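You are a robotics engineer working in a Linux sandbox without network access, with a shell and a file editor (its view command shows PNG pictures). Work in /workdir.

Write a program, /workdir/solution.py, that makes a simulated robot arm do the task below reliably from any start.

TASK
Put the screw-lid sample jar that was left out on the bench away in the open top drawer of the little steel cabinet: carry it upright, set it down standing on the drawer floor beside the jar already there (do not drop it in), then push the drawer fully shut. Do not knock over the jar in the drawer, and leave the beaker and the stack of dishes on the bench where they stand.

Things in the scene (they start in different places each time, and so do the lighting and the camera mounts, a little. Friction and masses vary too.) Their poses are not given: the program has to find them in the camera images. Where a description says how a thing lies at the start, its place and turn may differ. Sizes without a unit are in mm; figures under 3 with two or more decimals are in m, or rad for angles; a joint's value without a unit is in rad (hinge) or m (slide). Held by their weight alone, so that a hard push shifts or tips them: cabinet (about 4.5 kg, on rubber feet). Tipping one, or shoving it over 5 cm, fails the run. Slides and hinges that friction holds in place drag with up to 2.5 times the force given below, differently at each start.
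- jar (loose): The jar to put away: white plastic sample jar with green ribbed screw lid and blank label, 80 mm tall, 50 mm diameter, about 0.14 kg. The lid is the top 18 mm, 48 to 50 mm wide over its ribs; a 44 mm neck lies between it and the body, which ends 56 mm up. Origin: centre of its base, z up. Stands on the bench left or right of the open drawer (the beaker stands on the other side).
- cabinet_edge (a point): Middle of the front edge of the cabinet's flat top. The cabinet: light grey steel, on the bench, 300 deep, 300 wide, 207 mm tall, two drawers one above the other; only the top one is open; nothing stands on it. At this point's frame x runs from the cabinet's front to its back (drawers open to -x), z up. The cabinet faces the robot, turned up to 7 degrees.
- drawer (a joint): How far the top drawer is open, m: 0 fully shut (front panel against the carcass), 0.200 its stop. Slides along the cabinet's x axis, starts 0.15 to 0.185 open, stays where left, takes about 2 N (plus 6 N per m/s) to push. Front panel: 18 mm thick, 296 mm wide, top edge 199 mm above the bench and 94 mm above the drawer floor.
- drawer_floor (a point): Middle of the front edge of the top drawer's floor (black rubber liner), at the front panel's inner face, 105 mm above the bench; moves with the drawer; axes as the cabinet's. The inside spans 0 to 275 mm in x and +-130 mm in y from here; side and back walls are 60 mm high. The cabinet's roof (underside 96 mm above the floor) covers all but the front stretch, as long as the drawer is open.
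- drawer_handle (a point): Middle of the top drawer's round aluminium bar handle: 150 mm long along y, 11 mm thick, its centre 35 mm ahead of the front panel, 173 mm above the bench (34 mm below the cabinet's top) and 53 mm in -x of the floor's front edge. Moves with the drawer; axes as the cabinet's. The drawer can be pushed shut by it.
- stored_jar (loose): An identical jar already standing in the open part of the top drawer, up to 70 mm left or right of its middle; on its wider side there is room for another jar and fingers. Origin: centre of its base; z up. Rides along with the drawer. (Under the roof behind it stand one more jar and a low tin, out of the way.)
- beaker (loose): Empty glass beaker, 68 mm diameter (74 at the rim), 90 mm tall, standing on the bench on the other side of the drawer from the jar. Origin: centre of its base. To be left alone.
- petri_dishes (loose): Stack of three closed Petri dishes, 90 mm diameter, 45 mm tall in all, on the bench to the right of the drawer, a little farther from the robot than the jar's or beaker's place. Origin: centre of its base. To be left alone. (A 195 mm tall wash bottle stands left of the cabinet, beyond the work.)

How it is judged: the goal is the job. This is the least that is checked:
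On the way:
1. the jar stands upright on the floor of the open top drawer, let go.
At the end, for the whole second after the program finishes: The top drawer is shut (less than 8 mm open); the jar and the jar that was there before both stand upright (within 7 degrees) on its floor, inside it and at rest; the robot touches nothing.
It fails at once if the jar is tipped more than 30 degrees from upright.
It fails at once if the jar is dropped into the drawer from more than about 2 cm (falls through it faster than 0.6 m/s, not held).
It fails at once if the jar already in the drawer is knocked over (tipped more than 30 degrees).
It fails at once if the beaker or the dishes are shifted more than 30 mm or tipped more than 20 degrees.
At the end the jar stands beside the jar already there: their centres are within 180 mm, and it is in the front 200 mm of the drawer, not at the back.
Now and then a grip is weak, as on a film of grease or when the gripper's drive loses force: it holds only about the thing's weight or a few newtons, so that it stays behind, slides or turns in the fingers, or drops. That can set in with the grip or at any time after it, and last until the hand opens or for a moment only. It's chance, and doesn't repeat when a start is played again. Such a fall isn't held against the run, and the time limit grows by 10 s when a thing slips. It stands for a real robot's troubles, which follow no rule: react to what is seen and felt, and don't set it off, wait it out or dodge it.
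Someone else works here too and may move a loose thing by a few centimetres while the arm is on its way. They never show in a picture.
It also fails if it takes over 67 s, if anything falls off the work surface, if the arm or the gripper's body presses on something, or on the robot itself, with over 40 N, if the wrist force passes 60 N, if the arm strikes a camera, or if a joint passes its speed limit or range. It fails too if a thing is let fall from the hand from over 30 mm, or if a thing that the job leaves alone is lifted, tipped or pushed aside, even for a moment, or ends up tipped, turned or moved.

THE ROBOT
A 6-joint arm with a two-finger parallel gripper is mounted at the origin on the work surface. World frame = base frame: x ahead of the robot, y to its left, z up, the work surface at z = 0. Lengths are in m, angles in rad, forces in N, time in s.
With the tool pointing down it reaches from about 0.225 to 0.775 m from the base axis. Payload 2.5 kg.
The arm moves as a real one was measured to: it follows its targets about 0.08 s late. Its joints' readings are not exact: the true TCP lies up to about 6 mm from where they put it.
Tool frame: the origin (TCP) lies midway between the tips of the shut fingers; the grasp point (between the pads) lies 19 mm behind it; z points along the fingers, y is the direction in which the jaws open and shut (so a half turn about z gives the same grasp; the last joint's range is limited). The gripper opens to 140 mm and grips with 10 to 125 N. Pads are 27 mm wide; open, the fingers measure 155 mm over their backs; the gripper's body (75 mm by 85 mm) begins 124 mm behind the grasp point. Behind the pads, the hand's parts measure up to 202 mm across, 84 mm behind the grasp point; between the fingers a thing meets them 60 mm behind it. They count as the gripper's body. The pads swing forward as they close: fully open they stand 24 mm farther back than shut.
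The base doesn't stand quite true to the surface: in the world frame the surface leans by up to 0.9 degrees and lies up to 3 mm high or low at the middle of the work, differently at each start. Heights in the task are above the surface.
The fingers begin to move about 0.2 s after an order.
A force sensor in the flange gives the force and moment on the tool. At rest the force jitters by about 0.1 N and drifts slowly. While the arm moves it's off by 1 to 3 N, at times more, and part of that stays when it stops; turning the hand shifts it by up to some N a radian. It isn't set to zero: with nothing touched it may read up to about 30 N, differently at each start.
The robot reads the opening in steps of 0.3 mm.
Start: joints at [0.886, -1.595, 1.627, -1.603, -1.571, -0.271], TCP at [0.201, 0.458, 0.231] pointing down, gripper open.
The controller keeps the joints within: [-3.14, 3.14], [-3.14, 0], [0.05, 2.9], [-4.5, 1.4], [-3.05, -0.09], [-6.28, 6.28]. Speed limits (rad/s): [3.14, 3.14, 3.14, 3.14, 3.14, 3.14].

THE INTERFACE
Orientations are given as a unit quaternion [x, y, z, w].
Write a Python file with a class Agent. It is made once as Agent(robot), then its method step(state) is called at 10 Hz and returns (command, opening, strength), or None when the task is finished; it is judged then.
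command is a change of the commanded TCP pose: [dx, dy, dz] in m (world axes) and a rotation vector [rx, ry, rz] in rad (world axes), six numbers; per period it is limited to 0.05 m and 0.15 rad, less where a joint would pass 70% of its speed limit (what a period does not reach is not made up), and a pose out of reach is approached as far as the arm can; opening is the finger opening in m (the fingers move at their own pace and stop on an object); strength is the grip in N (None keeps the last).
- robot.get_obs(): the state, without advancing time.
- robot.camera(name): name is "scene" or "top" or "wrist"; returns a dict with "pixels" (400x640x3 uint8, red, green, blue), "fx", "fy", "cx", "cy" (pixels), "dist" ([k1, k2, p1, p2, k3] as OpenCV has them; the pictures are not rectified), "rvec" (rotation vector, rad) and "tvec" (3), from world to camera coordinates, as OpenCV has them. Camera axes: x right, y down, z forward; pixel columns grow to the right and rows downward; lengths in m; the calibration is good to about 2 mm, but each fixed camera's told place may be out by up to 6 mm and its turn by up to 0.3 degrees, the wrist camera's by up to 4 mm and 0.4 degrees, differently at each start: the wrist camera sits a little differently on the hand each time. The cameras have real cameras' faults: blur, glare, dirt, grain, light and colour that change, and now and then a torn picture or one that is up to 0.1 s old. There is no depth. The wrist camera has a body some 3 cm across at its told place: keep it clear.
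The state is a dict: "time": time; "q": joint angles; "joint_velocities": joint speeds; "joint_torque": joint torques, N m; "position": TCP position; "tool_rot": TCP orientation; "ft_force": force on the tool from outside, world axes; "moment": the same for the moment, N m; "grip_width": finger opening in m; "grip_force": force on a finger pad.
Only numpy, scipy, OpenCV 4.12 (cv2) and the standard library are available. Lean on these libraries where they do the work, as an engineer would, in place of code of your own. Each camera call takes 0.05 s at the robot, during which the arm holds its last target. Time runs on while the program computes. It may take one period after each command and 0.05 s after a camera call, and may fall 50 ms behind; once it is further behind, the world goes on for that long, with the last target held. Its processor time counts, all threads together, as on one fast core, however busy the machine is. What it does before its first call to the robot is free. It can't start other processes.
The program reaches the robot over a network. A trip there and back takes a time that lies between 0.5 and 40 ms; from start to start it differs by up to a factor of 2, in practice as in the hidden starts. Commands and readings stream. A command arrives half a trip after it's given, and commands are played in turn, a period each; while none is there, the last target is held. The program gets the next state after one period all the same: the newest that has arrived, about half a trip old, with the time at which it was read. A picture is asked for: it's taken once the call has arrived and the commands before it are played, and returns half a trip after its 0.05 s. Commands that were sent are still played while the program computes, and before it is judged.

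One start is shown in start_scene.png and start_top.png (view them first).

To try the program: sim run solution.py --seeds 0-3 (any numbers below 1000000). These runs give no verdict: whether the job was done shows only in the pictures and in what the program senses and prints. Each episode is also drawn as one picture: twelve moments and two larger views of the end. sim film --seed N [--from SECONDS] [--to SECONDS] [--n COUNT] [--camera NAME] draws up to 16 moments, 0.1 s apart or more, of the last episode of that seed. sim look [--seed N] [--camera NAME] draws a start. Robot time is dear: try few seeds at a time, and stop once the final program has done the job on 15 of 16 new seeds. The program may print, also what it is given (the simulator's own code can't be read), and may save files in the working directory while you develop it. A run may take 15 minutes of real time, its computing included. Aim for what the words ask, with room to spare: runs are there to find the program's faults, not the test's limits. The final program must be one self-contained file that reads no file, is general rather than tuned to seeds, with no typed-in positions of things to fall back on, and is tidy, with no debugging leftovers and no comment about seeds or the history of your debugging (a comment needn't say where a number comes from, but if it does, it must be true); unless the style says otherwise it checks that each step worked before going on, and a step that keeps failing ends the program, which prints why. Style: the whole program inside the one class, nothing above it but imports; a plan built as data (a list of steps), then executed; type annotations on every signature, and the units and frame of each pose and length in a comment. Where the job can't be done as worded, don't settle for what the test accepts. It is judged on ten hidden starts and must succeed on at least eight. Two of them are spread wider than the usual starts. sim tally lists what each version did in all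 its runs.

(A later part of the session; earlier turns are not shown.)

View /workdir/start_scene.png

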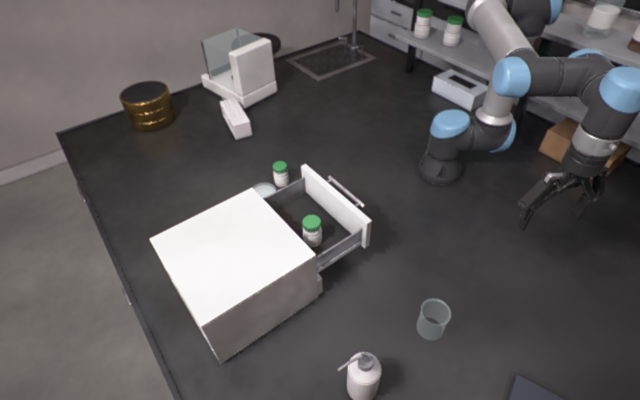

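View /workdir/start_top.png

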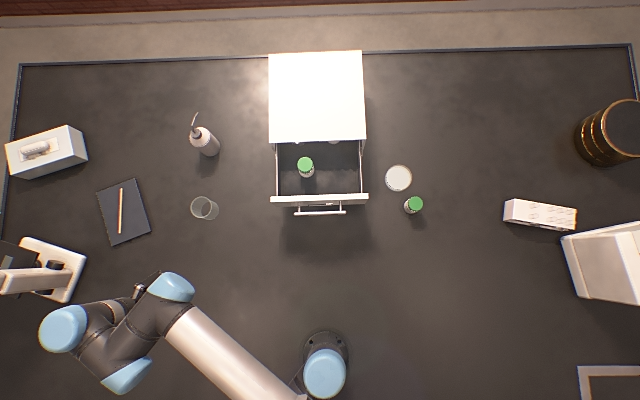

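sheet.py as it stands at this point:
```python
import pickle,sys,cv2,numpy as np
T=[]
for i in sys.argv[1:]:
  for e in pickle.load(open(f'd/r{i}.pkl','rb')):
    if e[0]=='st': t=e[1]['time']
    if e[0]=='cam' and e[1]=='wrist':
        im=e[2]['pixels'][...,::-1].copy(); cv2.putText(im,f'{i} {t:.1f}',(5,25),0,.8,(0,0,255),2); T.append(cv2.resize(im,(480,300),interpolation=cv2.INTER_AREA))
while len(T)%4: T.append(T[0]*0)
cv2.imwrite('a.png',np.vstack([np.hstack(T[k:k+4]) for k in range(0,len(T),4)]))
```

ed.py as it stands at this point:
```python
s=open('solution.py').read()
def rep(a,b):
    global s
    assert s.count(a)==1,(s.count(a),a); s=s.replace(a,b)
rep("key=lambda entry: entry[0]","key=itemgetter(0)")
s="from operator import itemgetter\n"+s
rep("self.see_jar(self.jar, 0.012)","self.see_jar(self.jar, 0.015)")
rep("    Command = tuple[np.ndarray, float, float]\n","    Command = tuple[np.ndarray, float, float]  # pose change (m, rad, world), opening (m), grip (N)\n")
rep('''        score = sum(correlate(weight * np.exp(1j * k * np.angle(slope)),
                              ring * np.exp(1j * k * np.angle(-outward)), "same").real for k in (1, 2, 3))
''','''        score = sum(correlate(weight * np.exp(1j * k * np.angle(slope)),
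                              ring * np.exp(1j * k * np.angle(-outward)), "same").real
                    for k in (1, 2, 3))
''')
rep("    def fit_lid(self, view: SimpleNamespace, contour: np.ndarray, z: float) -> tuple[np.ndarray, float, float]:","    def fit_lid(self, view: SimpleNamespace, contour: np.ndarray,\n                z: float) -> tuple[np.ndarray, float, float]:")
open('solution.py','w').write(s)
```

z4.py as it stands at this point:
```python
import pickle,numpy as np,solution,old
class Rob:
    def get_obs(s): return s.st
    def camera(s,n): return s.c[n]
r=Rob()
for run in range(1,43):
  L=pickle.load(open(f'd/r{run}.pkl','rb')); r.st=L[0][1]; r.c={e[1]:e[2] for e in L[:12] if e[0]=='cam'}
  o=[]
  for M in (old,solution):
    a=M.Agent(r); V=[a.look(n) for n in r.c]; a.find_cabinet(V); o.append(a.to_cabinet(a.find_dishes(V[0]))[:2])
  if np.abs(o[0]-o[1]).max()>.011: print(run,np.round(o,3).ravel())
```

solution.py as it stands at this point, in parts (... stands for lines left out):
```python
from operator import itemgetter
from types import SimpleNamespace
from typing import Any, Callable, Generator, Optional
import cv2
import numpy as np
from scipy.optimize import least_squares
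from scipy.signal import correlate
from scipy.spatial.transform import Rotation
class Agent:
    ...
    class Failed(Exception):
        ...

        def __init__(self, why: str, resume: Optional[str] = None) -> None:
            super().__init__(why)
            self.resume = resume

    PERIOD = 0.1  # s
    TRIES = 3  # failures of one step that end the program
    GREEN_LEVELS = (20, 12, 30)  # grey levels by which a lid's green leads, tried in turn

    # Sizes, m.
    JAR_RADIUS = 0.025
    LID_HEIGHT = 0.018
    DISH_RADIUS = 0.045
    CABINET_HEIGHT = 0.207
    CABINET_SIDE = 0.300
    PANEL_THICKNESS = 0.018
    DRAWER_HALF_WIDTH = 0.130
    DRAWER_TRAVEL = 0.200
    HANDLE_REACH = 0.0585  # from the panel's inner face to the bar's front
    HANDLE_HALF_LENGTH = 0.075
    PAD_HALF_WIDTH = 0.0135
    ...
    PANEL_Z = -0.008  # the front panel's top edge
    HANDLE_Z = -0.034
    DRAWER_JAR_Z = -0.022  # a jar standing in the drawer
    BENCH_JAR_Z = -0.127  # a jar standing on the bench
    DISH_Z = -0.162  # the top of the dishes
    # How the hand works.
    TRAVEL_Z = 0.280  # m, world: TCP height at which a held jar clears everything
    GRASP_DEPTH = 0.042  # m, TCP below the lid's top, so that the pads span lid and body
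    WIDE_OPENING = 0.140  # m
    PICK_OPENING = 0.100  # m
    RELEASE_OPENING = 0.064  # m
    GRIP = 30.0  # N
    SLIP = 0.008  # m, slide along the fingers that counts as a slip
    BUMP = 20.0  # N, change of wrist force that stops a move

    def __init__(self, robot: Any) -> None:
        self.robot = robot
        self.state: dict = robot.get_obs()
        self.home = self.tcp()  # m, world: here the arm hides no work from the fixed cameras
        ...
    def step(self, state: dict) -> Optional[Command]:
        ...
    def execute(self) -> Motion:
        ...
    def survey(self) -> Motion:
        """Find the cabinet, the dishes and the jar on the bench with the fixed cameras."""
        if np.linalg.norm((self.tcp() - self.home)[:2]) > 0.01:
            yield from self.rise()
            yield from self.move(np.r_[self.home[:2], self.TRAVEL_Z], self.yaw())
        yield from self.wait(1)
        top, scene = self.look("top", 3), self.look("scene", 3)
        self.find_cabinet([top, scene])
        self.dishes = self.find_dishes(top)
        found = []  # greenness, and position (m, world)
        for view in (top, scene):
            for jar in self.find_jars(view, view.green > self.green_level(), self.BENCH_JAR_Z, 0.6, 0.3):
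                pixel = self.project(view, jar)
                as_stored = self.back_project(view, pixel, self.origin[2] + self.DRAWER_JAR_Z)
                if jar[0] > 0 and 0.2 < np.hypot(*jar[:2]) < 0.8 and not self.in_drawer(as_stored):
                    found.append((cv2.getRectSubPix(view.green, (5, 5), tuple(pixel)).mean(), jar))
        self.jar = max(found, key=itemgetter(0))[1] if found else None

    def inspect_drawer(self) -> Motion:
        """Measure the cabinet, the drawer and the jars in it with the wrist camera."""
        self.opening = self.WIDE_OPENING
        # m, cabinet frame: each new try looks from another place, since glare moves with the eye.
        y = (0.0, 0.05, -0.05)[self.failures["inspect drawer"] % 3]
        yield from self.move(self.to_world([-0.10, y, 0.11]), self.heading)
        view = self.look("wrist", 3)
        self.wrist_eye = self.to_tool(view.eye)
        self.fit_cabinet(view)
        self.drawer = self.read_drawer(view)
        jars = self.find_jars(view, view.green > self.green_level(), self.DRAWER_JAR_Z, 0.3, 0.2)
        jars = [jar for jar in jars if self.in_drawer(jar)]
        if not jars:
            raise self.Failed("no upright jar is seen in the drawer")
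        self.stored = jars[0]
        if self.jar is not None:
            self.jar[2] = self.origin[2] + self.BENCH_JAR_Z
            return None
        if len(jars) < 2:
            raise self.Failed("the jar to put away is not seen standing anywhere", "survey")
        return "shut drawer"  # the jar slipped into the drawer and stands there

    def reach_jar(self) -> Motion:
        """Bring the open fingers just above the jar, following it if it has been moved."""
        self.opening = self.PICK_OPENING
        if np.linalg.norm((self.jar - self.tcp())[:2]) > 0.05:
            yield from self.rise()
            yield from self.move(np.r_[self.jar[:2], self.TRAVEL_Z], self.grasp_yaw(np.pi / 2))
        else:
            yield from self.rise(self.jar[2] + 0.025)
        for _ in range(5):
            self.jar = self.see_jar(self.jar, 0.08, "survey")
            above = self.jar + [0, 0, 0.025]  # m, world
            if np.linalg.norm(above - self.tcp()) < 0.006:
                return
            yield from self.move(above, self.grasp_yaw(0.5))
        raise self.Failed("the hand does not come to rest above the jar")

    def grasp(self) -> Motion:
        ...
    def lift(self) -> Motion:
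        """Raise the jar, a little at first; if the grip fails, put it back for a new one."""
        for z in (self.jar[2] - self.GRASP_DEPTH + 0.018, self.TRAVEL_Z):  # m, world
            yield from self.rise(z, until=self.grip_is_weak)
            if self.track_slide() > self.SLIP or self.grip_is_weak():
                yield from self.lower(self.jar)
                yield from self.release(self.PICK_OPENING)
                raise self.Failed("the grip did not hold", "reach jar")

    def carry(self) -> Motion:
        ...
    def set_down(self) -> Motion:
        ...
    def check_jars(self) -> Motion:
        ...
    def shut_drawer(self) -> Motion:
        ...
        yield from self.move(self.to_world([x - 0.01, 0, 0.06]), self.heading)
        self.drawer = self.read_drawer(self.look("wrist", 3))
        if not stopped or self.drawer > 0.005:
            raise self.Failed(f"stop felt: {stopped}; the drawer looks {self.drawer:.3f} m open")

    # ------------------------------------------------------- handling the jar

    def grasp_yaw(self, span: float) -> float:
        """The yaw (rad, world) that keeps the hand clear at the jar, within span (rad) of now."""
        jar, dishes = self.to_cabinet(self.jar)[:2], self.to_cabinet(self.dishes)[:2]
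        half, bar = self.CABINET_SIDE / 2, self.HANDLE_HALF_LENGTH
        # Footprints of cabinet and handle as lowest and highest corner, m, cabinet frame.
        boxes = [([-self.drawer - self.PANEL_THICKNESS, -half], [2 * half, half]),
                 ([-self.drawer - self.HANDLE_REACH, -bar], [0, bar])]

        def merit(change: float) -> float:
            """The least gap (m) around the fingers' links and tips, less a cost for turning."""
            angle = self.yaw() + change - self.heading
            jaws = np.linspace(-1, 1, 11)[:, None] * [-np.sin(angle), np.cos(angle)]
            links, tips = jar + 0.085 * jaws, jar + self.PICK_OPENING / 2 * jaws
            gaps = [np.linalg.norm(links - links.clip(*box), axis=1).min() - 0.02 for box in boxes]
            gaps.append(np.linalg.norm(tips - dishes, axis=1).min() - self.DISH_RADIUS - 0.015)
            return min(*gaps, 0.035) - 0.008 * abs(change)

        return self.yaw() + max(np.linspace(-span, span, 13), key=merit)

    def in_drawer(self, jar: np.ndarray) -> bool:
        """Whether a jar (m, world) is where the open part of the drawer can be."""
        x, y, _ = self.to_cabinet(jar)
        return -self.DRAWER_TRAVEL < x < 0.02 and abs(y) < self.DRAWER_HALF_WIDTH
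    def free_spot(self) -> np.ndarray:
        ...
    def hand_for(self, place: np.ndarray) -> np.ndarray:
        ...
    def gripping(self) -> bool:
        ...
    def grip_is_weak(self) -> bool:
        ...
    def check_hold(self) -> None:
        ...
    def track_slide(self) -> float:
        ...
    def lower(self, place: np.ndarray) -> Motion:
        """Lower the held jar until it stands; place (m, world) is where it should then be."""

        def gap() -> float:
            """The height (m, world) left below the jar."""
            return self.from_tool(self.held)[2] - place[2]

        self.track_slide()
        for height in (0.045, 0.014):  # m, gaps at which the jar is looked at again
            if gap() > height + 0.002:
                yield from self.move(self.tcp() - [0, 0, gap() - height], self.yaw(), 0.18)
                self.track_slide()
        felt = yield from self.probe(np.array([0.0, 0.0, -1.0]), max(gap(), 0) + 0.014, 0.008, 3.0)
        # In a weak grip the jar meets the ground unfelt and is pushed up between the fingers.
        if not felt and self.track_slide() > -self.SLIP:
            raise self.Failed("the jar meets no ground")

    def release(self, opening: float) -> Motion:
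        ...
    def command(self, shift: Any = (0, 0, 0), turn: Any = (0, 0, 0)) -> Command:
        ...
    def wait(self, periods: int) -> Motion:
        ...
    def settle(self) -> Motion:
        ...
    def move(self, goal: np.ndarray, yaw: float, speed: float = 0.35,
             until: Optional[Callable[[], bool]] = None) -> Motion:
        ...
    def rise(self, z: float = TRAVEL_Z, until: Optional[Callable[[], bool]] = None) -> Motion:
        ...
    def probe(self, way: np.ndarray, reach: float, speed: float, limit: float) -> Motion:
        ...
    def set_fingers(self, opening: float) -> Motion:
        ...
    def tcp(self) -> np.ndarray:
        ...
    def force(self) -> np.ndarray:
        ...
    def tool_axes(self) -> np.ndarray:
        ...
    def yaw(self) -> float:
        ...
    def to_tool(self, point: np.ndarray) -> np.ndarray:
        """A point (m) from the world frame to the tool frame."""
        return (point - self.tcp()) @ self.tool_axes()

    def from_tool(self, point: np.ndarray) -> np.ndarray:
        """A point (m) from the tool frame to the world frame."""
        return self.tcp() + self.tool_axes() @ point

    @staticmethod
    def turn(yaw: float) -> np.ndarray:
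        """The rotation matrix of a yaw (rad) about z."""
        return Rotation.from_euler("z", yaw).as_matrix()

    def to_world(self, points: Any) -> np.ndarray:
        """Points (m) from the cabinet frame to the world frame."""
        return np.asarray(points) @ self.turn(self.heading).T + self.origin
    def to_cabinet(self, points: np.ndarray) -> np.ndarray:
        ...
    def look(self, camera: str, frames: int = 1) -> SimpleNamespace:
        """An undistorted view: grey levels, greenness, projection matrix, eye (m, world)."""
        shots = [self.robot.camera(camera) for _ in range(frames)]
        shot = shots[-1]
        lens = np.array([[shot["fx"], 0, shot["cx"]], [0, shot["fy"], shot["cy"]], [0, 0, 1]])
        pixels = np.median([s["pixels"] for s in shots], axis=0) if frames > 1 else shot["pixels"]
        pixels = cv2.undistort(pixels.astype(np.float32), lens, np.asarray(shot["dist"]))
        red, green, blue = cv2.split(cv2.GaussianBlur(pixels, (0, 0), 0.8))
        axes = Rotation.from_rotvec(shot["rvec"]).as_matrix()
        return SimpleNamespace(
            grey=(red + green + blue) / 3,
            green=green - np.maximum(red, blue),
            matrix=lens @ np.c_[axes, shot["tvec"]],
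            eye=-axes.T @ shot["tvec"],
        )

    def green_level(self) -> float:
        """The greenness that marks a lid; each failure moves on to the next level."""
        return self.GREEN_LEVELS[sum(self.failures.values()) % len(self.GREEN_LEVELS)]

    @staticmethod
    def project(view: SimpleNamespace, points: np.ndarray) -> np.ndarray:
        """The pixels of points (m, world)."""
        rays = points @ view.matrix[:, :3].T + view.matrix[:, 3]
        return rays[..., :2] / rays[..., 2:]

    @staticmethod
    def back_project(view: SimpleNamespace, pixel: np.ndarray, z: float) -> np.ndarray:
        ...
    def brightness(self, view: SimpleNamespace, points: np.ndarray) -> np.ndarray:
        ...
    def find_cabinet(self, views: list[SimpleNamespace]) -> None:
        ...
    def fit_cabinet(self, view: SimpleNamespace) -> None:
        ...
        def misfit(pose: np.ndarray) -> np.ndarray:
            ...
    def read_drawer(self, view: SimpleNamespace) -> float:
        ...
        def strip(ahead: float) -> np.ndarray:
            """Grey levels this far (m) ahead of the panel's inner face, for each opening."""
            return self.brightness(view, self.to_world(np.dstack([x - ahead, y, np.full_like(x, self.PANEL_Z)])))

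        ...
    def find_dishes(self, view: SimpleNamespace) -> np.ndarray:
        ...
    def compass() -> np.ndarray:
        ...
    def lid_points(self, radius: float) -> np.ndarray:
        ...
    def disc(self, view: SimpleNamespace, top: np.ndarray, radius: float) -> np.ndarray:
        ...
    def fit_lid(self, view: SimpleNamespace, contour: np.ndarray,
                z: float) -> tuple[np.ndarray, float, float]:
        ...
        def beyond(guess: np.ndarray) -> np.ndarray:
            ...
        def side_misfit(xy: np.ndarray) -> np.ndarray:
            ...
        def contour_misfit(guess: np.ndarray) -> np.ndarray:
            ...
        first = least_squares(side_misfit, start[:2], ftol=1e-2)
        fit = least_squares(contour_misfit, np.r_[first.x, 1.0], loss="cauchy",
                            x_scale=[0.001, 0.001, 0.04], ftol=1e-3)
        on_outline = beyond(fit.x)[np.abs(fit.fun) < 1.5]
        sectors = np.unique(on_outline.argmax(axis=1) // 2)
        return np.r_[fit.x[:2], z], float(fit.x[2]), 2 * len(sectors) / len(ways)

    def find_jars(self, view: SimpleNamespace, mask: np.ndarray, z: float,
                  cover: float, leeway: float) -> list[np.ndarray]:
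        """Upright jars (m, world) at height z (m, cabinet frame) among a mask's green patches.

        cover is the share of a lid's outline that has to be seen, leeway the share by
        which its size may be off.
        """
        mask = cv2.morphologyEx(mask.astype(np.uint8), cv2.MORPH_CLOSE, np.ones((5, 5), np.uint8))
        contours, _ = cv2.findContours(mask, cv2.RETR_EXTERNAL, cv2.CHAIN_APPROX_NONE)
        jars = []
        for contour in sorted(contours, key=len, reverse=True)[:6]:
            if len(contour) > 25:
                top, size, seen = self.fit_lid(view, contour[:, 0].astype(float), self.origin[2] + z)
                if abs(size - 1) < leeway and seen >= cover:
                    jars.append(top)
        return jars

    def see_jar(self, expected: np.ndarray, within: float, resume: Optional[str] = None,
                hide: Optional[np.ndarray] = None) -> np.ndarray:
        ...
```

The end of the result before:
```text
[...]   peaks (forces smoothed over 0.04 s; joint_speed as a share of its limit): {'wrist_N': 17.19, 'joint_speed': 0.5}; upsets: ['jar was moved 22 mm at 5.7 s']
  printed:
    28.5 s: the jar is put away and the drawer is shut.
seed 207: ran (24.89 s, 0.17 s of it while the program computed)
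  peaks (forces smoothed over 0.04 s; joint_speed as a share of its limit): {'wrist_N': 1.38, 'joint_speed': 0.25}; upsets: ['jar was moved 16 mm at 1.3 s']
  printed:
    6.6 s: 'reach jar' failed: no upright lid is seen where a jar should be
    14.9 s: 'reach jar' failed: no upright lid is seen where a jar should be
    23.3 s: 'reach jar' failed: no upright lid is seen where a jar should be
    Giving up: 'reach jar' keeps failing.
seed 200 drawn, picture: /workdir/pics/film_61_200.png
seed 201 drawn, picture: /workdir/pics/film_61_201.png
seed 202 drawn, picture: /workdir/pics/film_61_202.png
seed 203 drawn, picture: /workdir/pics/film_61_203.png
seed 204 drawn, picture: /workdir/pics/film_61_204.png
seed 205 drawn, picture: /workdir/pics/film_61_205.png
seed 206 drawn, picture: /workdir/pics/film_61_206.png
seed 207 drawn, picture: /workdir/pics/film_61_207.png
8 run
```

```bash
cd /workdir; cat noted.py wrap.txt > dev.py; cat >> dev.py <<'E'
_B3=Agent
class Agent(_B3):
    def __init__(s,r):
        super().__init__(r); s.plan=s.plan[:5]; s.TRIES=1
E
sim run dev.py --seeds 207 | cut -c1-200;  sim run dev.py --seeds 200 | cut -c1-200; python3 sheet.py 46 47
```

View /workdir/a.png

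View /workdir/pics/film_61_200.png

```text
seed 207: ran (8.12 s, 0.05 s of it while the program computed)
  peaks (forces smoothed over 0.04 s; joint_speed as a share of its limit): {'wrist_N': 0.82, 'joint_speed': 0.25}; upsets: ['jar was moved 16 mm at 1.3 s']
  printed:
    0.1     lid 1.114 1.0
    0.1     lid 0.9782 1.0
    0.1     lid 1.0441 1.0
    0.1     lid 1.2307 1.0
    0.1     lid 2.0801 0.7222
    0.1     lid 2.1058 0.6667
    0.1 survey [ 0.6929 -0.0709  0.207 ] 0.0349 [(np.float32(69.655785), array([0.38249145, 0.3836993 , 0.08      ])), (np.float32(72.77791), array([0.37664155, 0.37632487, 0.08      ]))] [-0.08  -0.2
    3.8 cabfit 47 0.0001
    3.8 drawerfit 197.794
    3.8     lid 0.9738 1.0
    3.8     lid 10.6255 0.1111
    3.8 measure [ 0.706  -0.0657  0.2106] 0.0302 0.178 [-0.1018 -0.0346 -0.022 ]
    6.6     lid 4.3499 0.0556
    6.6 s: 'reach jar' failed: no upright lid is seen where a jar should be
    Giving up: 'reach jar' keeps failing.
    log 46
seed 207 drawn, picture: /workdir/pics/film_62_207.png
1 run
seed 200: ran (12.67 s, 0.07 s of it while the program computed)
  peaks (forces smoothed over 0.04 s; joint_speed as a share of its limit): {'wrist_N': 5.69, 'joint_speed': 0.24}
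  printed:
    0.1     lid 2.5392 0.2778
    0.1     lid 1.1756 1.0
    0.1     lid 1.0272 1.0
    0.1     lid 0.9285 1.0
    0.1     lid 1.128 1.0
    0.1     lid 1.188 0.5556
    0.1     lid 1.453 0.6111
    0.1 survey [0.6982 0.0213 0.207 ] -0.0698 [(np.float32(80.2552), array([0.3798808 , 0.45817669, 0.08      ])), (np.float32(67.28855), array([0.38460079, 0.45802592, 0.08      ]))] [-0.07  -0.365 -
    3.5 cabfit 47 0.0002
    3.5 drawerfit 88.5823
    3.5     lid 1.0185 1.0
    3.5 measure [0.7047 0.0335 0.2132] -0.0539 0.167 [-0.0982 -0.0099 -0.022 ]
    6.1     lid 1.111 0.9444
    6.1 jar [0.3899 0.4671 0.0862] -0.0157
    7.4     lid 0.8684 0.5556
    7.4 jar [0.391  0.4676 0.0862] -0.0159
    8.6     lid 0.5724 0.3333
    8.6     lid 1.2073 0.1111
    8.6     lid 0.8248 0.5556
    8.6     lid 3.5335 0.0556
    8.6 jar [-0.0016  0.0009 -0.042 ]
    9.3     lid 0.9002 0.8889
    9.3 held [-0.0008 -0.0031 -0.0416] 0.0478 30.1563
    9.9     lid 0.9999 0.6111
    9.9 slide -0.0039 0.0478 29.8931
    11.3     lid 0.9731 0.8889
    11.3 slide 0.0023 0.0478 29.9034
    11.3 s: the jar is put away and the drawer is shut.
    log 47
seed 200 drawn, picture: /workdir/pics/film_63_200.png
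1 run
```

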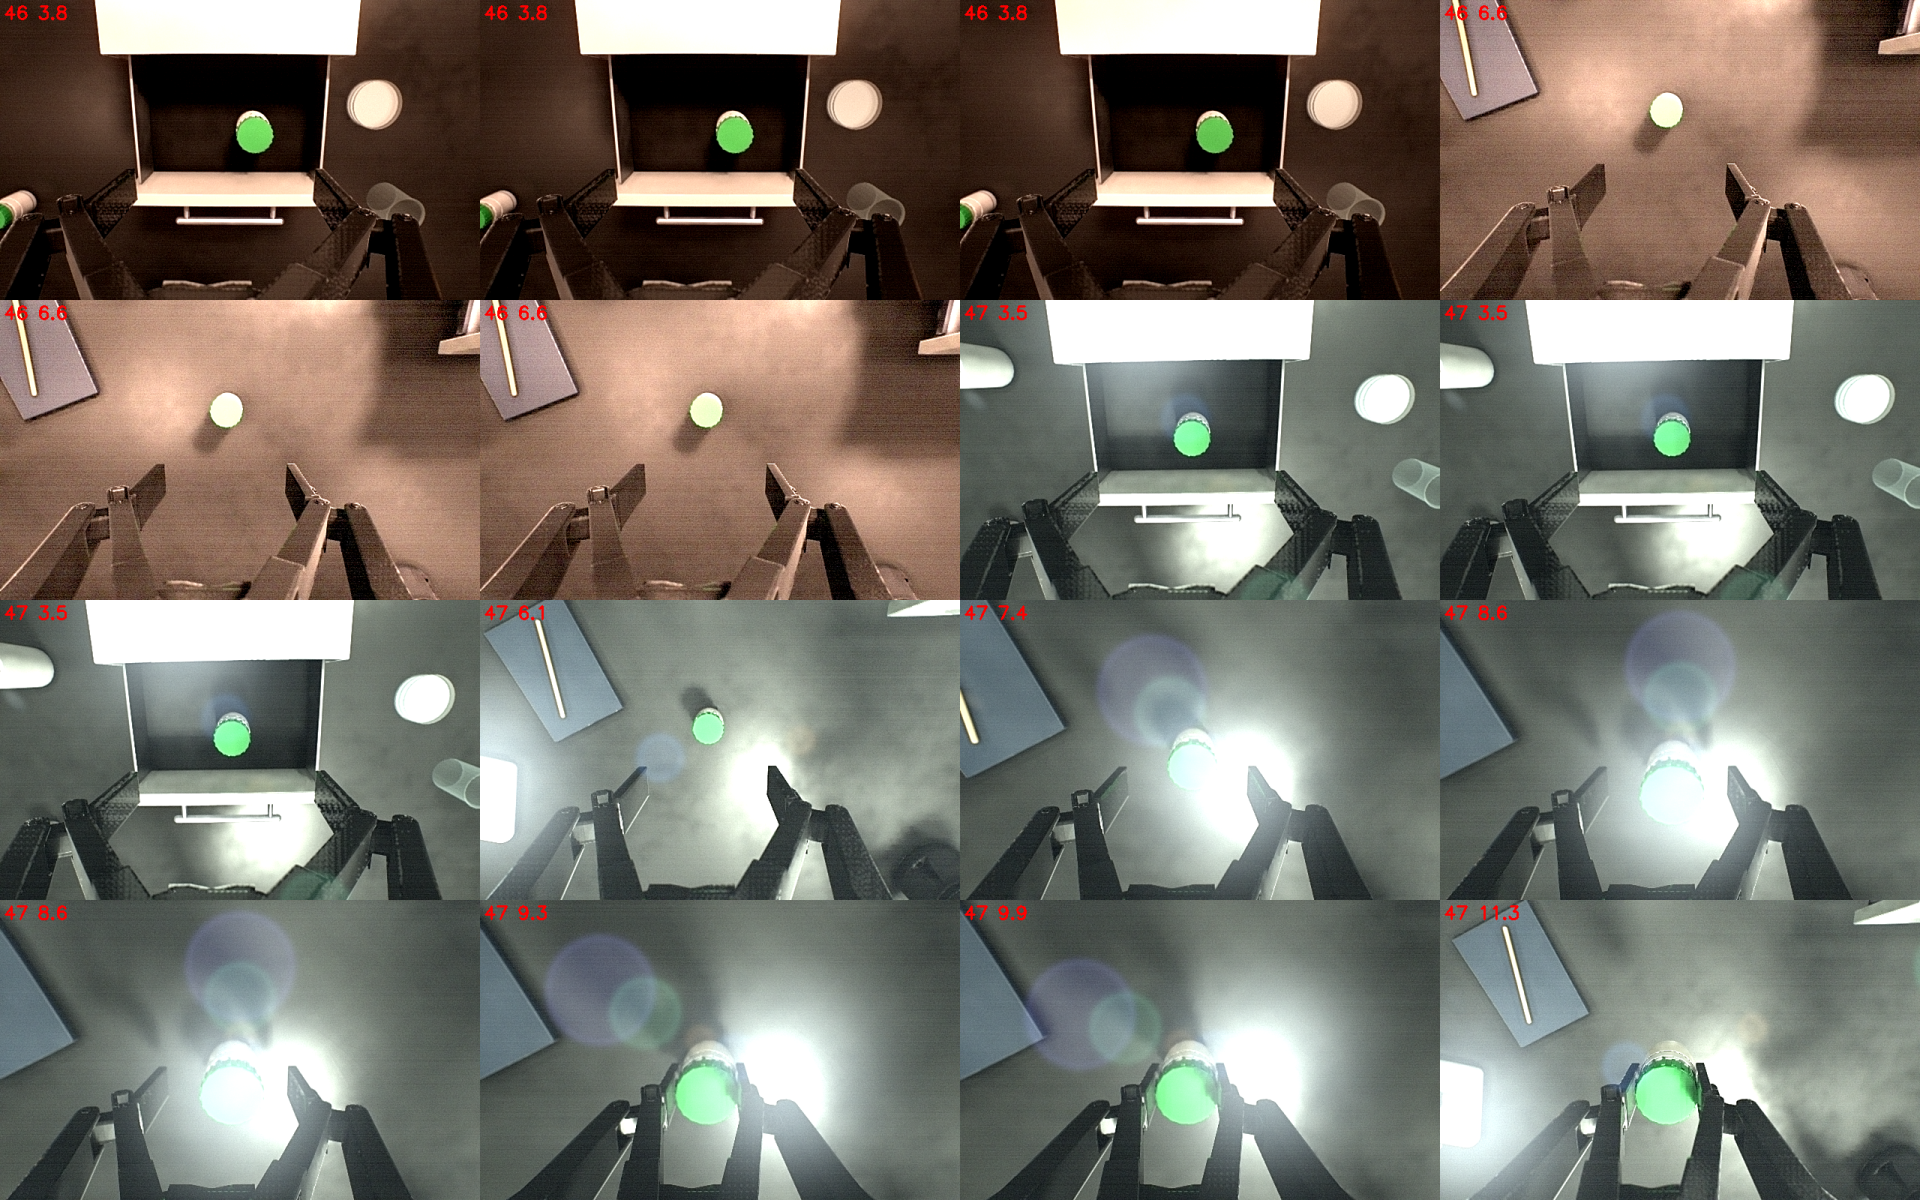

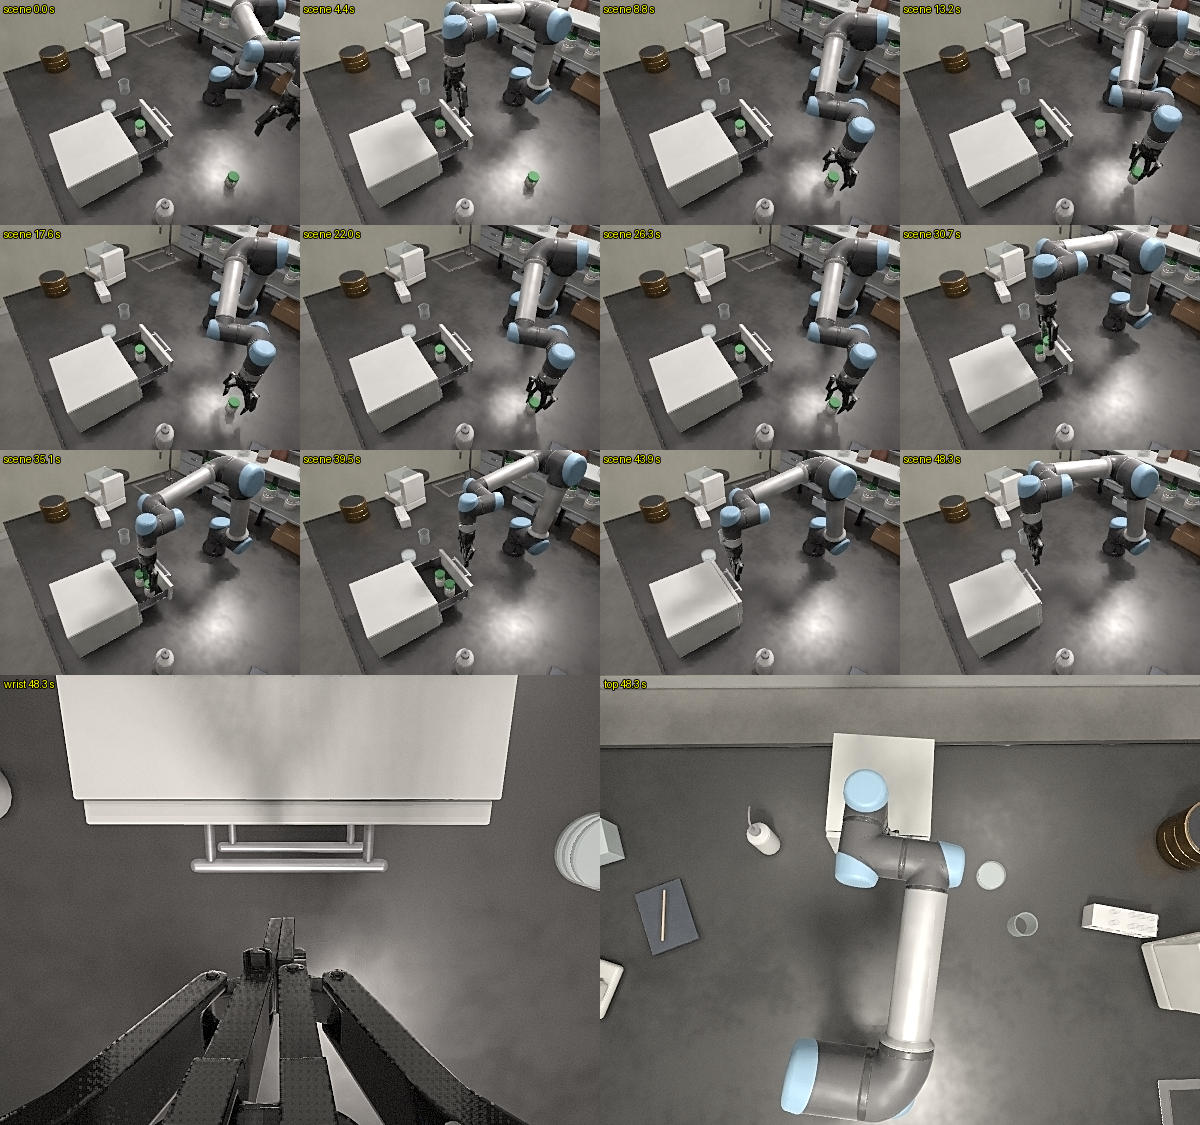

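```bash
cd /workdir; cp solution.py v1.py; cat > ed.py <<'E'
s=open('solution.py').read()
def rep(a,b):
    global s
    assert s.count(a)==1,(s.count(a),a); s=s.replace(a,b)
def between(a,b,new):
    global s
    i=s.index(a); j=s.index(b,i) if b else len(s); s=s[:i]+new+s[j:]
rep("    GREEN_LEVELS = (20, 12, 30)  # grey levels by which a lid's green leads, tried in turn\n","")
between("    def green_level","    @staticmethod\n    def project","")
rep("grey levels, greenness, projection matrix, eye (m, world).","grey levels, greenness, green masks, projection, eye (m, world).")
rep('''        return SimpleNamespace(
            grey=(red + green + blue) / 3,
            green=green - np.maximum(red, blue),
''','''        pure = green - np.maximum(red, blue)
        pale = green - (red + blue) / 2  # still shows a lid bleached to yellow or cyan
        pure, pale = (lead - max(np.median(lead[::8, ::8]), 0) for lead in (pure, pale))
        return SimpleNamespace(
            grey=(red + green + blue) / 3,
            green=pure,
            masks=[pure > 20, pure > 8, pale > 25, pale > 12],
''')
between("    def find_jars",None,'''    def find_jars(self, view: SimpleNamespace, z: float, cover: float, leeway: float,
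                  region: Any = True) -> list[np.ndarray]:
        """Upright jars (m, world) at height z (m, cabinet frame), the most convincing first.

        cover is the share of a lid's outline that has to be seen, leeway the share by
        which its size may be off, and region a mask of the pixels to search.
        """
        z += self.origin[2]
        fits = []
        for mask in view.masks:
            mask = cv2.morphologyEx((mask & region).astype(np.uint8), cv2.MORPH_CLOSE, np.ones((5, 5)))
            contours, _ = cv2.findContours(mask, cv2.RETR_EXTERNAL, cv2.CHAIN_APPROX_NONE)
            for contour in sorted(contours, key=len, reverse=True)[:10]:
                left, upper, width, height = cv2.boundingRect(contour)
                middle = self.back_project(view, np.array([left + width / 2, upper + height / 2]), z)
                lid_pixels = np.ptp(self.project(view, middle + self.lid_points(self.JAR_RADIUS)), axis=0)
                greenness = view.green[upper:upper + height, left:left + width].max()
                if greenness < 12 or not 0.5 < max(width, height) / lid_pixels.max() < 2:
                    continue
                top, size, seen = self.fit_lid(view, contour[:, 0].astype(float), z)
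                if abs(size - 1) < leeway and seen >= cover:
                    fits.append((seen - 2 * abs(size - 1) + min(greenness, 50) / 50, top))
        jars: list[np.ndarray] = []
        for _, top in sorted(fits, key=itemgetter(0), reverse=True):
            if all(np.linalg.norm(top - jar) > 1.5 * self.JAR_RADIUS for jar in jars):
                jars.append(top)
        return jars

    def see_jar(self, expected: np.ndarray, within: float, resume: Optional[str] = None,
                hide: Optional[np.ndarray] = None) -> np.ndarray:
        """The jar (m, world) that the wrist camera sees within (m) of expected (m, world).

        hide (m, world) is another jar, to be ignored; resume is passed on if none is seen.
        """
        leeway = 0.2 if self.held is None else 0.3  # a jar that slides changes its apparent size
        for _ in range(2):
            view = self.look("wrist")
            region = self.disc(view, expected, self.JAR_RADIUS + within + 0.003)
            if hide is not None:
                region &= ~self.disc(view, hide, self.JAR_RADIUS + 0.005)
            for jar in self.find_jars(view, self.to_cabinet(expected)[2], 0.3, leeway, region):
                if np.linalg.norm(jar - expected) < within:
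                    return jar
        raise self.Failed("no upright lid is seen where a jar should be", resume)
''')
rep("self.find_jars(view, view.green > self.green_level(), self.BENCH_JAR_Z, 0.6, 0.3)","self.find_jars(view, self.BENCH_JAR_Z, 0.6, 0.3)")
rep('''        jars = self.find_jars(view, view.green > self.green_level(), self.DRAWER_JAR_Z, 0.3, 0.2)
        jars = [jar for jar in jars if self.in_drawer(jar)]
''','''        jars = [jar for jar in self.find_jars(view, self.DRAWER_JAR_Z, 0.3, 0.2) if self.in_drawer(jar)]
''')
between("        if np.linalg.norm((self.jar - self.tcp())[:2]) > 0.05:","        raise self.Failed(\"the hand does not come to rest above the jar",'''        tries = self.failures["reach jar"] + self.failures["grasp"]
        if tries or np.linalg.norm((self.jar - self.tcp())[:2]) > 0.05:
            # Each new try turns the hand, so that the camera leaves any glare.
            yaw = self.grasp_yaw(self.heading + (0.0, 1.3, -1.3)[tries % 3], np.pi / 2)
            yield from self.rise()
            yield from self.move(np.r_[self.jar[:2], self.TRAVEL_Z], yaw)
            with suppress(self.Failed):  # only an early aim: the look from close by decides
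                self.jar = self.see_jar(self.jar, 0.08)
        else:
            yield from self.rise(self.jar[2] + 0.025)
        for _ in range(4):
            above = self.jar + [0, 0, 0.025]  # m, world
            yield from self.move(above, self.grasp_yaw(self.yaw(), 0.5))
            self.jar = self.see_jar(self.jar, 0.08, "survey" if tries else None)
            if np.linalg.norm((self.jar - self.tcp())[:2]) < 0.006:
                return
''')
s="from contextlib import suppress\n"+s
rep('''    def grasp_yaw(self, span: float) -> float:
        """The yaw (rad, world) that keeps the hand clear at the jar, within span (rad) of now."""''','''    def grasp_yaw(self, wish: float, span: float) -> float:
        """The yaw (rad, world) that keeps the hand clear at the jar, within span (rad) of wish."""''')
rep("def merit(change: float)","def merit(yaw: float)")
rep("angle = self.yaw() + change - self.heading","angle = yaw - self.heading")
rep("0.008 * abs(change)","0.008 * abs(yaw - wish)")
rep("return self.yaw() + max(np.linspace(-span, span, 13), key=merit)","yaws = np.linspace(wish - span, wish + span, 13).clip(self.heading - 1.5, self.heading + 1.5)\n        return max(yaws, key=merit)")
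rep("SLIP = 0.008  # m, slide along the fingers that counts as a slip","SLIP = 0.012  # m, slide along the fingers that calls for a new grip")
rep("self.GRASP_DEPTH + 0.018","self.GRASP_DEPTH + 0.022")
rep("self.track_slide() > -self.SLIP:","self.track_slide() > -0.007:")
rep('''            return self.brightness(view, self.to_world(np.dstack([x - ahead, y, np.full_like(x, self.PANEL_Z)])))''','''            points = np.dstack([x - ahead, y, np.full_like(x, self.PANEL_Z)])
            return self.brightness(view, self.to_world(points))''')
open('solution.py','w').write(s)
E
python3 ed.py; cat > z5.py <<'E'
import pickle,numpy as np,solution,v1,time,os
np.set_printoptions(precision=3,suppress=True,linewidth=200)
class Rob:
    def get_obs(s): return s.st
    def camera(s,n): return s.c[n]
r=Rob(); cpu=[]
def see(M,exp,w,held):
    a=M.Agent(r); a.origin[2]=.21; a.held=held
    t=time.process_time()
    try: p=a.to_tool(a.see_jar(exp(a),w)); o=f'{p[0]*1e3:.1f},{p[1]*1e3:.1f}'
    except a.Failed: o='--'
    if M is solution: cpu.append(time.process_time()-t)
    return o
for run in (1,2,5,8,9,10,13,14,16,17,18,45,46,47):
  L=pickle.load(open(f'd/r{run}.pkl','rb'))
  for M in (v1,solution):
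    o=[]
    for e in L:
      if e[0]=='st': st=e[1]
      if e[0]=='cam' and e[1]=='wrist':
        r.st=st; r.c={'wrist':e[2]}; g=st['grip_width']
        if .045<g<.055: o.append('H'+see(M,lambda a:a.from_tool(np.array([0,0,-.042])),.018,1))
        elif .09<g<.11: o.append(see(M,lambda a:np.r_[a.tcp()[:2],.083],.08 if st['position'][2]>.06 else .008,None))
    print(run,M.__name__[:2],*o[:16])
print(np.percentile(cpu,[50,100]))
for run in list(range(15,44))+[46,47]:
  L=pickle.load(open(f'd/r{run}.pkl','rb')); r.c={e[1]:e[2] for e in L[:12] if e[0]=='cam'}; o=[]
  for e in L:
    if e[0]=='st': st=e[1]
    if e[0]=='cam' and e[1]=='wrist': r.c['wrist']=e[2]; break
  for M in (v1,solution):
    r.st=L[0][1]; a=M.Agent(r); t=time.process_time(); list(a.survey()); t=time.process_time()-t; a.state=st; a.move=lambda *x:iter(()); list(a.inspect_drawer()); o.append(np.r_[a.jar[:2],a.stored[:2]])
  print(run,((o[1]-o[0])*1e3).round(1),round(t,2),end=' | ')
E
OMP_NUM_THREADS=1 python3 z5.py
```

```text
1 v1 3.7,11.7 -0.5,-0.3 0.8,-0.1 H0.0,-3.3 H0.0,-3.2 H-0.5,-3.4 H0.1,-2.9 H-0.7,-3.1 H-0.3,-3.0
1 so 3.6,11.6 -0.6,-0.3 1.0,-0.1 H-0.0,-3.3 H-0.0,-3.3 H-0.7,-3.4 H0.0,-2.8 H-1.0,-3.0 H-0.6,-3.0
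2 v1 -7.0,3.0 -4.3,-0.5 -0.8,0.2 H-2.2,0.8 H4.0,1.4 H3.7,1.6 -0.9,0.9 -0.6,-0.3 -1.0,0.2 H-2.6,0.7 H-2.5,0.8 H-2.3,1.2 H-1.7,1.0 H-2.4,1.0 H-2.6,0.8
2 so -6.8,3.2 -4.1,0.4 -0.4,0.8 H-1.8,1.2 H4.6,2.0 H4.2,2.0 -0.2,1.6 -0.0,0.4 -0.7,0.8 H-1.8,1.4 H-1.8,1.5 H-2.2,1.5 H-1.9,1.0 H-2.4,1.0 H-2.6,0.8
5 v1 -4.0,2.4 17.1,6.3 0.3,-0.2 0.2,0.1 H0.3,0.4 H0.3,0.4 H0.4,0.8 H0.5,0.9 H0.5,0.9 H0.4,1.1 H0.3,1.1
5 so -3.8,2.4 17.0,6.4 0.1,0.1 0.1,0.1 H0.2,1.2 H0.2,0.1 H0.3,1.1 H0.5,1.1 H0.5,1.1 H0.5,1.4 H0.4,0.7
8 v1 2.5,-3.8 -0.1,1.0 -2.5,0.2 H-4.3,0.1 H-5.0,-0.0 H-3.7,0.1 H-0.5,0.7 H-0.6,0.6 H-1.0,0.8 H-1.2,0.9
8 so 2.5,-3.8 -0.3,1.2 -2.1,0.3 H-1.0,0.9 H-0.7,0.7 H-0.7,0.9 H-0.3,0.7 H-0.6,0.6 H-0.9,0.9 H-1.2,0.9
9 v1 -7.5,0.8 9.1,-13.4 0.6,0.1 0.1,-0.6 H-0.3,-1.6 H-0.3,-1.7 H-0.1,-1.6 H0.2,-1.5 H0.7,-1.2 H2.1,-0.9 H2.0,-0.8
9 so -7.5,0.8 9.2,-13.4 0.6,0.1 0.3,-0.3 H-0.0,-1.5 H-0.0,-1.5 H-0.1,-1.7 H0.3,-1.4 H1.0,-1.1 H2.1,-0.7 H2.1,-0.7
10 v1 -10.4,-1.6 -22.4,8.6 0.8,-0.6 -0.6,-0.3 H-0.8,0.5 H-0.7,0.5 H-0.8,0.5 H-0.5,1.2 H-0.5,1.2 H-1.0,1.3 H-1.1,1.0
10 so -10.3,-1.5 -22.2,8.7 0.8,-0.6 -0.5,-0.3 H-0.8,0.5 H-0.7,0.5 H-0.8,0.5 H-0.5,1.2 H-0.5,1.2 H-1.0,1.3 H-1.1,1.0
13 v1 5.3,-4.0 -0.6,2.1 0.8,1.3 H-2.3,-2.9 H-2.1,-2.8 H-1.8,-2.8 H-0.4,-2.3 H-0.4,-2.6 H-0.6,-2.4 H-0.7,-2.3
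13 so 5.3,-4.0 -0.2,2.3 1.0,1.3 H-2.1,-2.8 H-2.2,-2.8 H-1.6,-2.6 H-0.3,-2.4 H-0.2,-2.6 H-0.6,-2.4 H-0.5,-2.5
14 v1 -9.9,-1.9 -17.7,26.6 -0.3,-0.5 -0.6,-0.2 H-0.4,1.8 H-0.4,1.6 H-0.3,1.8 H-0.2,2.1 H-0.2,2.3 H1.2,2.3 H1.2,2.3
14 so -9.9,-1.8 -17.7,26.6 -0.3,-0.5 -0.4,-0.1 H-0.4,1.8 H-0.4,1.6 H-0.2,2.2 H-0.1,2.2 H-0.0,2.1 H1.3,2.1 H1.3,2.0
16 v1 0.2,8.4 -1.4,-0.2 -1.1,0.0 H0.5,-0.0 H0.6,0.1 -- -- -- -- -- -- -- -- -- -- -0.9,-5.6
16 so 0.2,8.6 -1.4,-0.2 -1.2,-0.0 H0.4,0.0 H0.4,0.2 -- -- -- -- -- -- -- -- -- -- -0.6,-6.1
17 v1 3.6,-5.3 0.5,2.3 -0.5,2.0 H0.4,-4.1 H1.7,-4.0 H1.7,-4.0 H-4.9,-5.1 -0.7,-3.2 -0.1,0.1 H0.6,-4.1 H0.7,-4.1 H0.9,-3.9 H1.2,-3.8 H1.2,-3.8
17 so 3.1,-3.8 -0.0,3.0 -0.5,1.5 H0.1,-4.0 H1.6,-3.8 H1.6,-3.8 H-4.9,-5.1 -1.1,-3.9 -0.1,-0.4 H0.6,-4.1 H0.6,-4.0 H0.9,-3.9 H1.2,-3.8 H1.2,-3.8
18 v1 0.4,-5.1 18.7,2.7 -2.3,-0.1 -2.8,-0.4 H-0.9,-1.7 H-0.4,-1.4 H-0.5,-1.3 H-- H-- H--
18 so 0.4,-5.0 18.7,2.7 -2.3,-0.1 -2.5,-0.3 H-0.9,-1.7 H-0.4,-1.4 H-0.5,-1.3 H-- H-- H--
45 v1 -1.6,16.0 -0.1,-1.3 1.1,-0.4 H-0.1,-0.8 H0.1,-0.8 H0.2,-0.7 H0.8,-0.6 H0.8,-0.6 H0.7,-0.5 H0.7,-0.5
45 so -1.7,16.0 -0.1,-1.3 1.2,-0.3 H-0.1,-0.8 H-0.0,-0.9 H0.2,-0.7 H0.8,-0.7 H0.8,-0.6 H0.5,-0.6 H0.5,-0.7
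46 v1 -- -- --
46 so 35.6,-12.5 35.3,-12.1 33.9,-13.4
47 v1 8.8,-9.7 0.0,-0.8 -2.0,2.5 -3.0,0.8 H-0.7,-3.0 H-2.5,-5.3 H0.4,-0.0
47 so 8.9,-10.0 0.0,-0.0 -1.4,3.3 -1.3,3.1 H0.3,-1.1 H0.3,-0.9 H0.3,0.2
[0.03  0.078]
15 [ 0.9  0.1 -0.1 -0. ] 0.2 | 16 [ 0.4 -0.5  0.   0. ] 0.25 | 17 [ 0.1 -0.4  0.3 -0.3] 0.25 | 18 [-0.  -3.1  0.   0. ] 0.2 | 19 [0.6 0.5 0.  0. ] 0.19 | 20 [0. 0. 0. 0.] 0.19 | 21 [-0.3  0.3  0.1 -0.2] 0.2 | 22 [-0.5  0.4  0.1  0. ] 0.21 | 23 [-0.2 -0.1 -0.1  0.1] 0.24 | 24 [0.5 0.2 0.2 0. ] 0.22 | 25 [ 0.   0.   0.6 -0.4] 0.24 | 26 [-0.2 -0.1  0.2 -0. ] 0.28 | 27 [0.2 0.5 0.  0. ] 0.26 | 28 [ 0.4 -0.8 -0.3  0.2] 0.23 | 29 [ 0.4  0.1  0.1 -0.3] 0.22 | 30 [0.1 0.1 0.  0. ] 0.24 | 31 [0.  0.  0.1 0.1] 0.22 | 32 [0.2 0.1 0.  0. ] 0.22 | 33 [-0.5 -0.1 -0.1  0.1] 0.23 | 34 [-0.  -0.6  0.1  0.1] 0.22 | 35 [0. 0. 0. 0.] 0.21 | 36 [ 0.  -0.1  0.   0.1] 0.24 | 37 [-0.7  0.4 -0.1 -0. ] 0.21 | 38 [-0.3 -0.2  0.4 -0.1] 0.21 | 39 [-1.1 -0.6  0.3  0.3] 0.24 | 40 [-0.   0.9  0.2 -0.3] 0.21 | 41 [ 0.7  0.5 -0.1 -0. ] 0.22 | 42 [-0.6  0.8  0.   0. ] 0.21 | 43 [ 0.4 -0.8 -0.4  0.2] 0.23 | 46 [-0.  -0.7  0.  -0.1] 0.23 | 47 [-0.2 -0.7  0.2  0.2] 0.24 |
```

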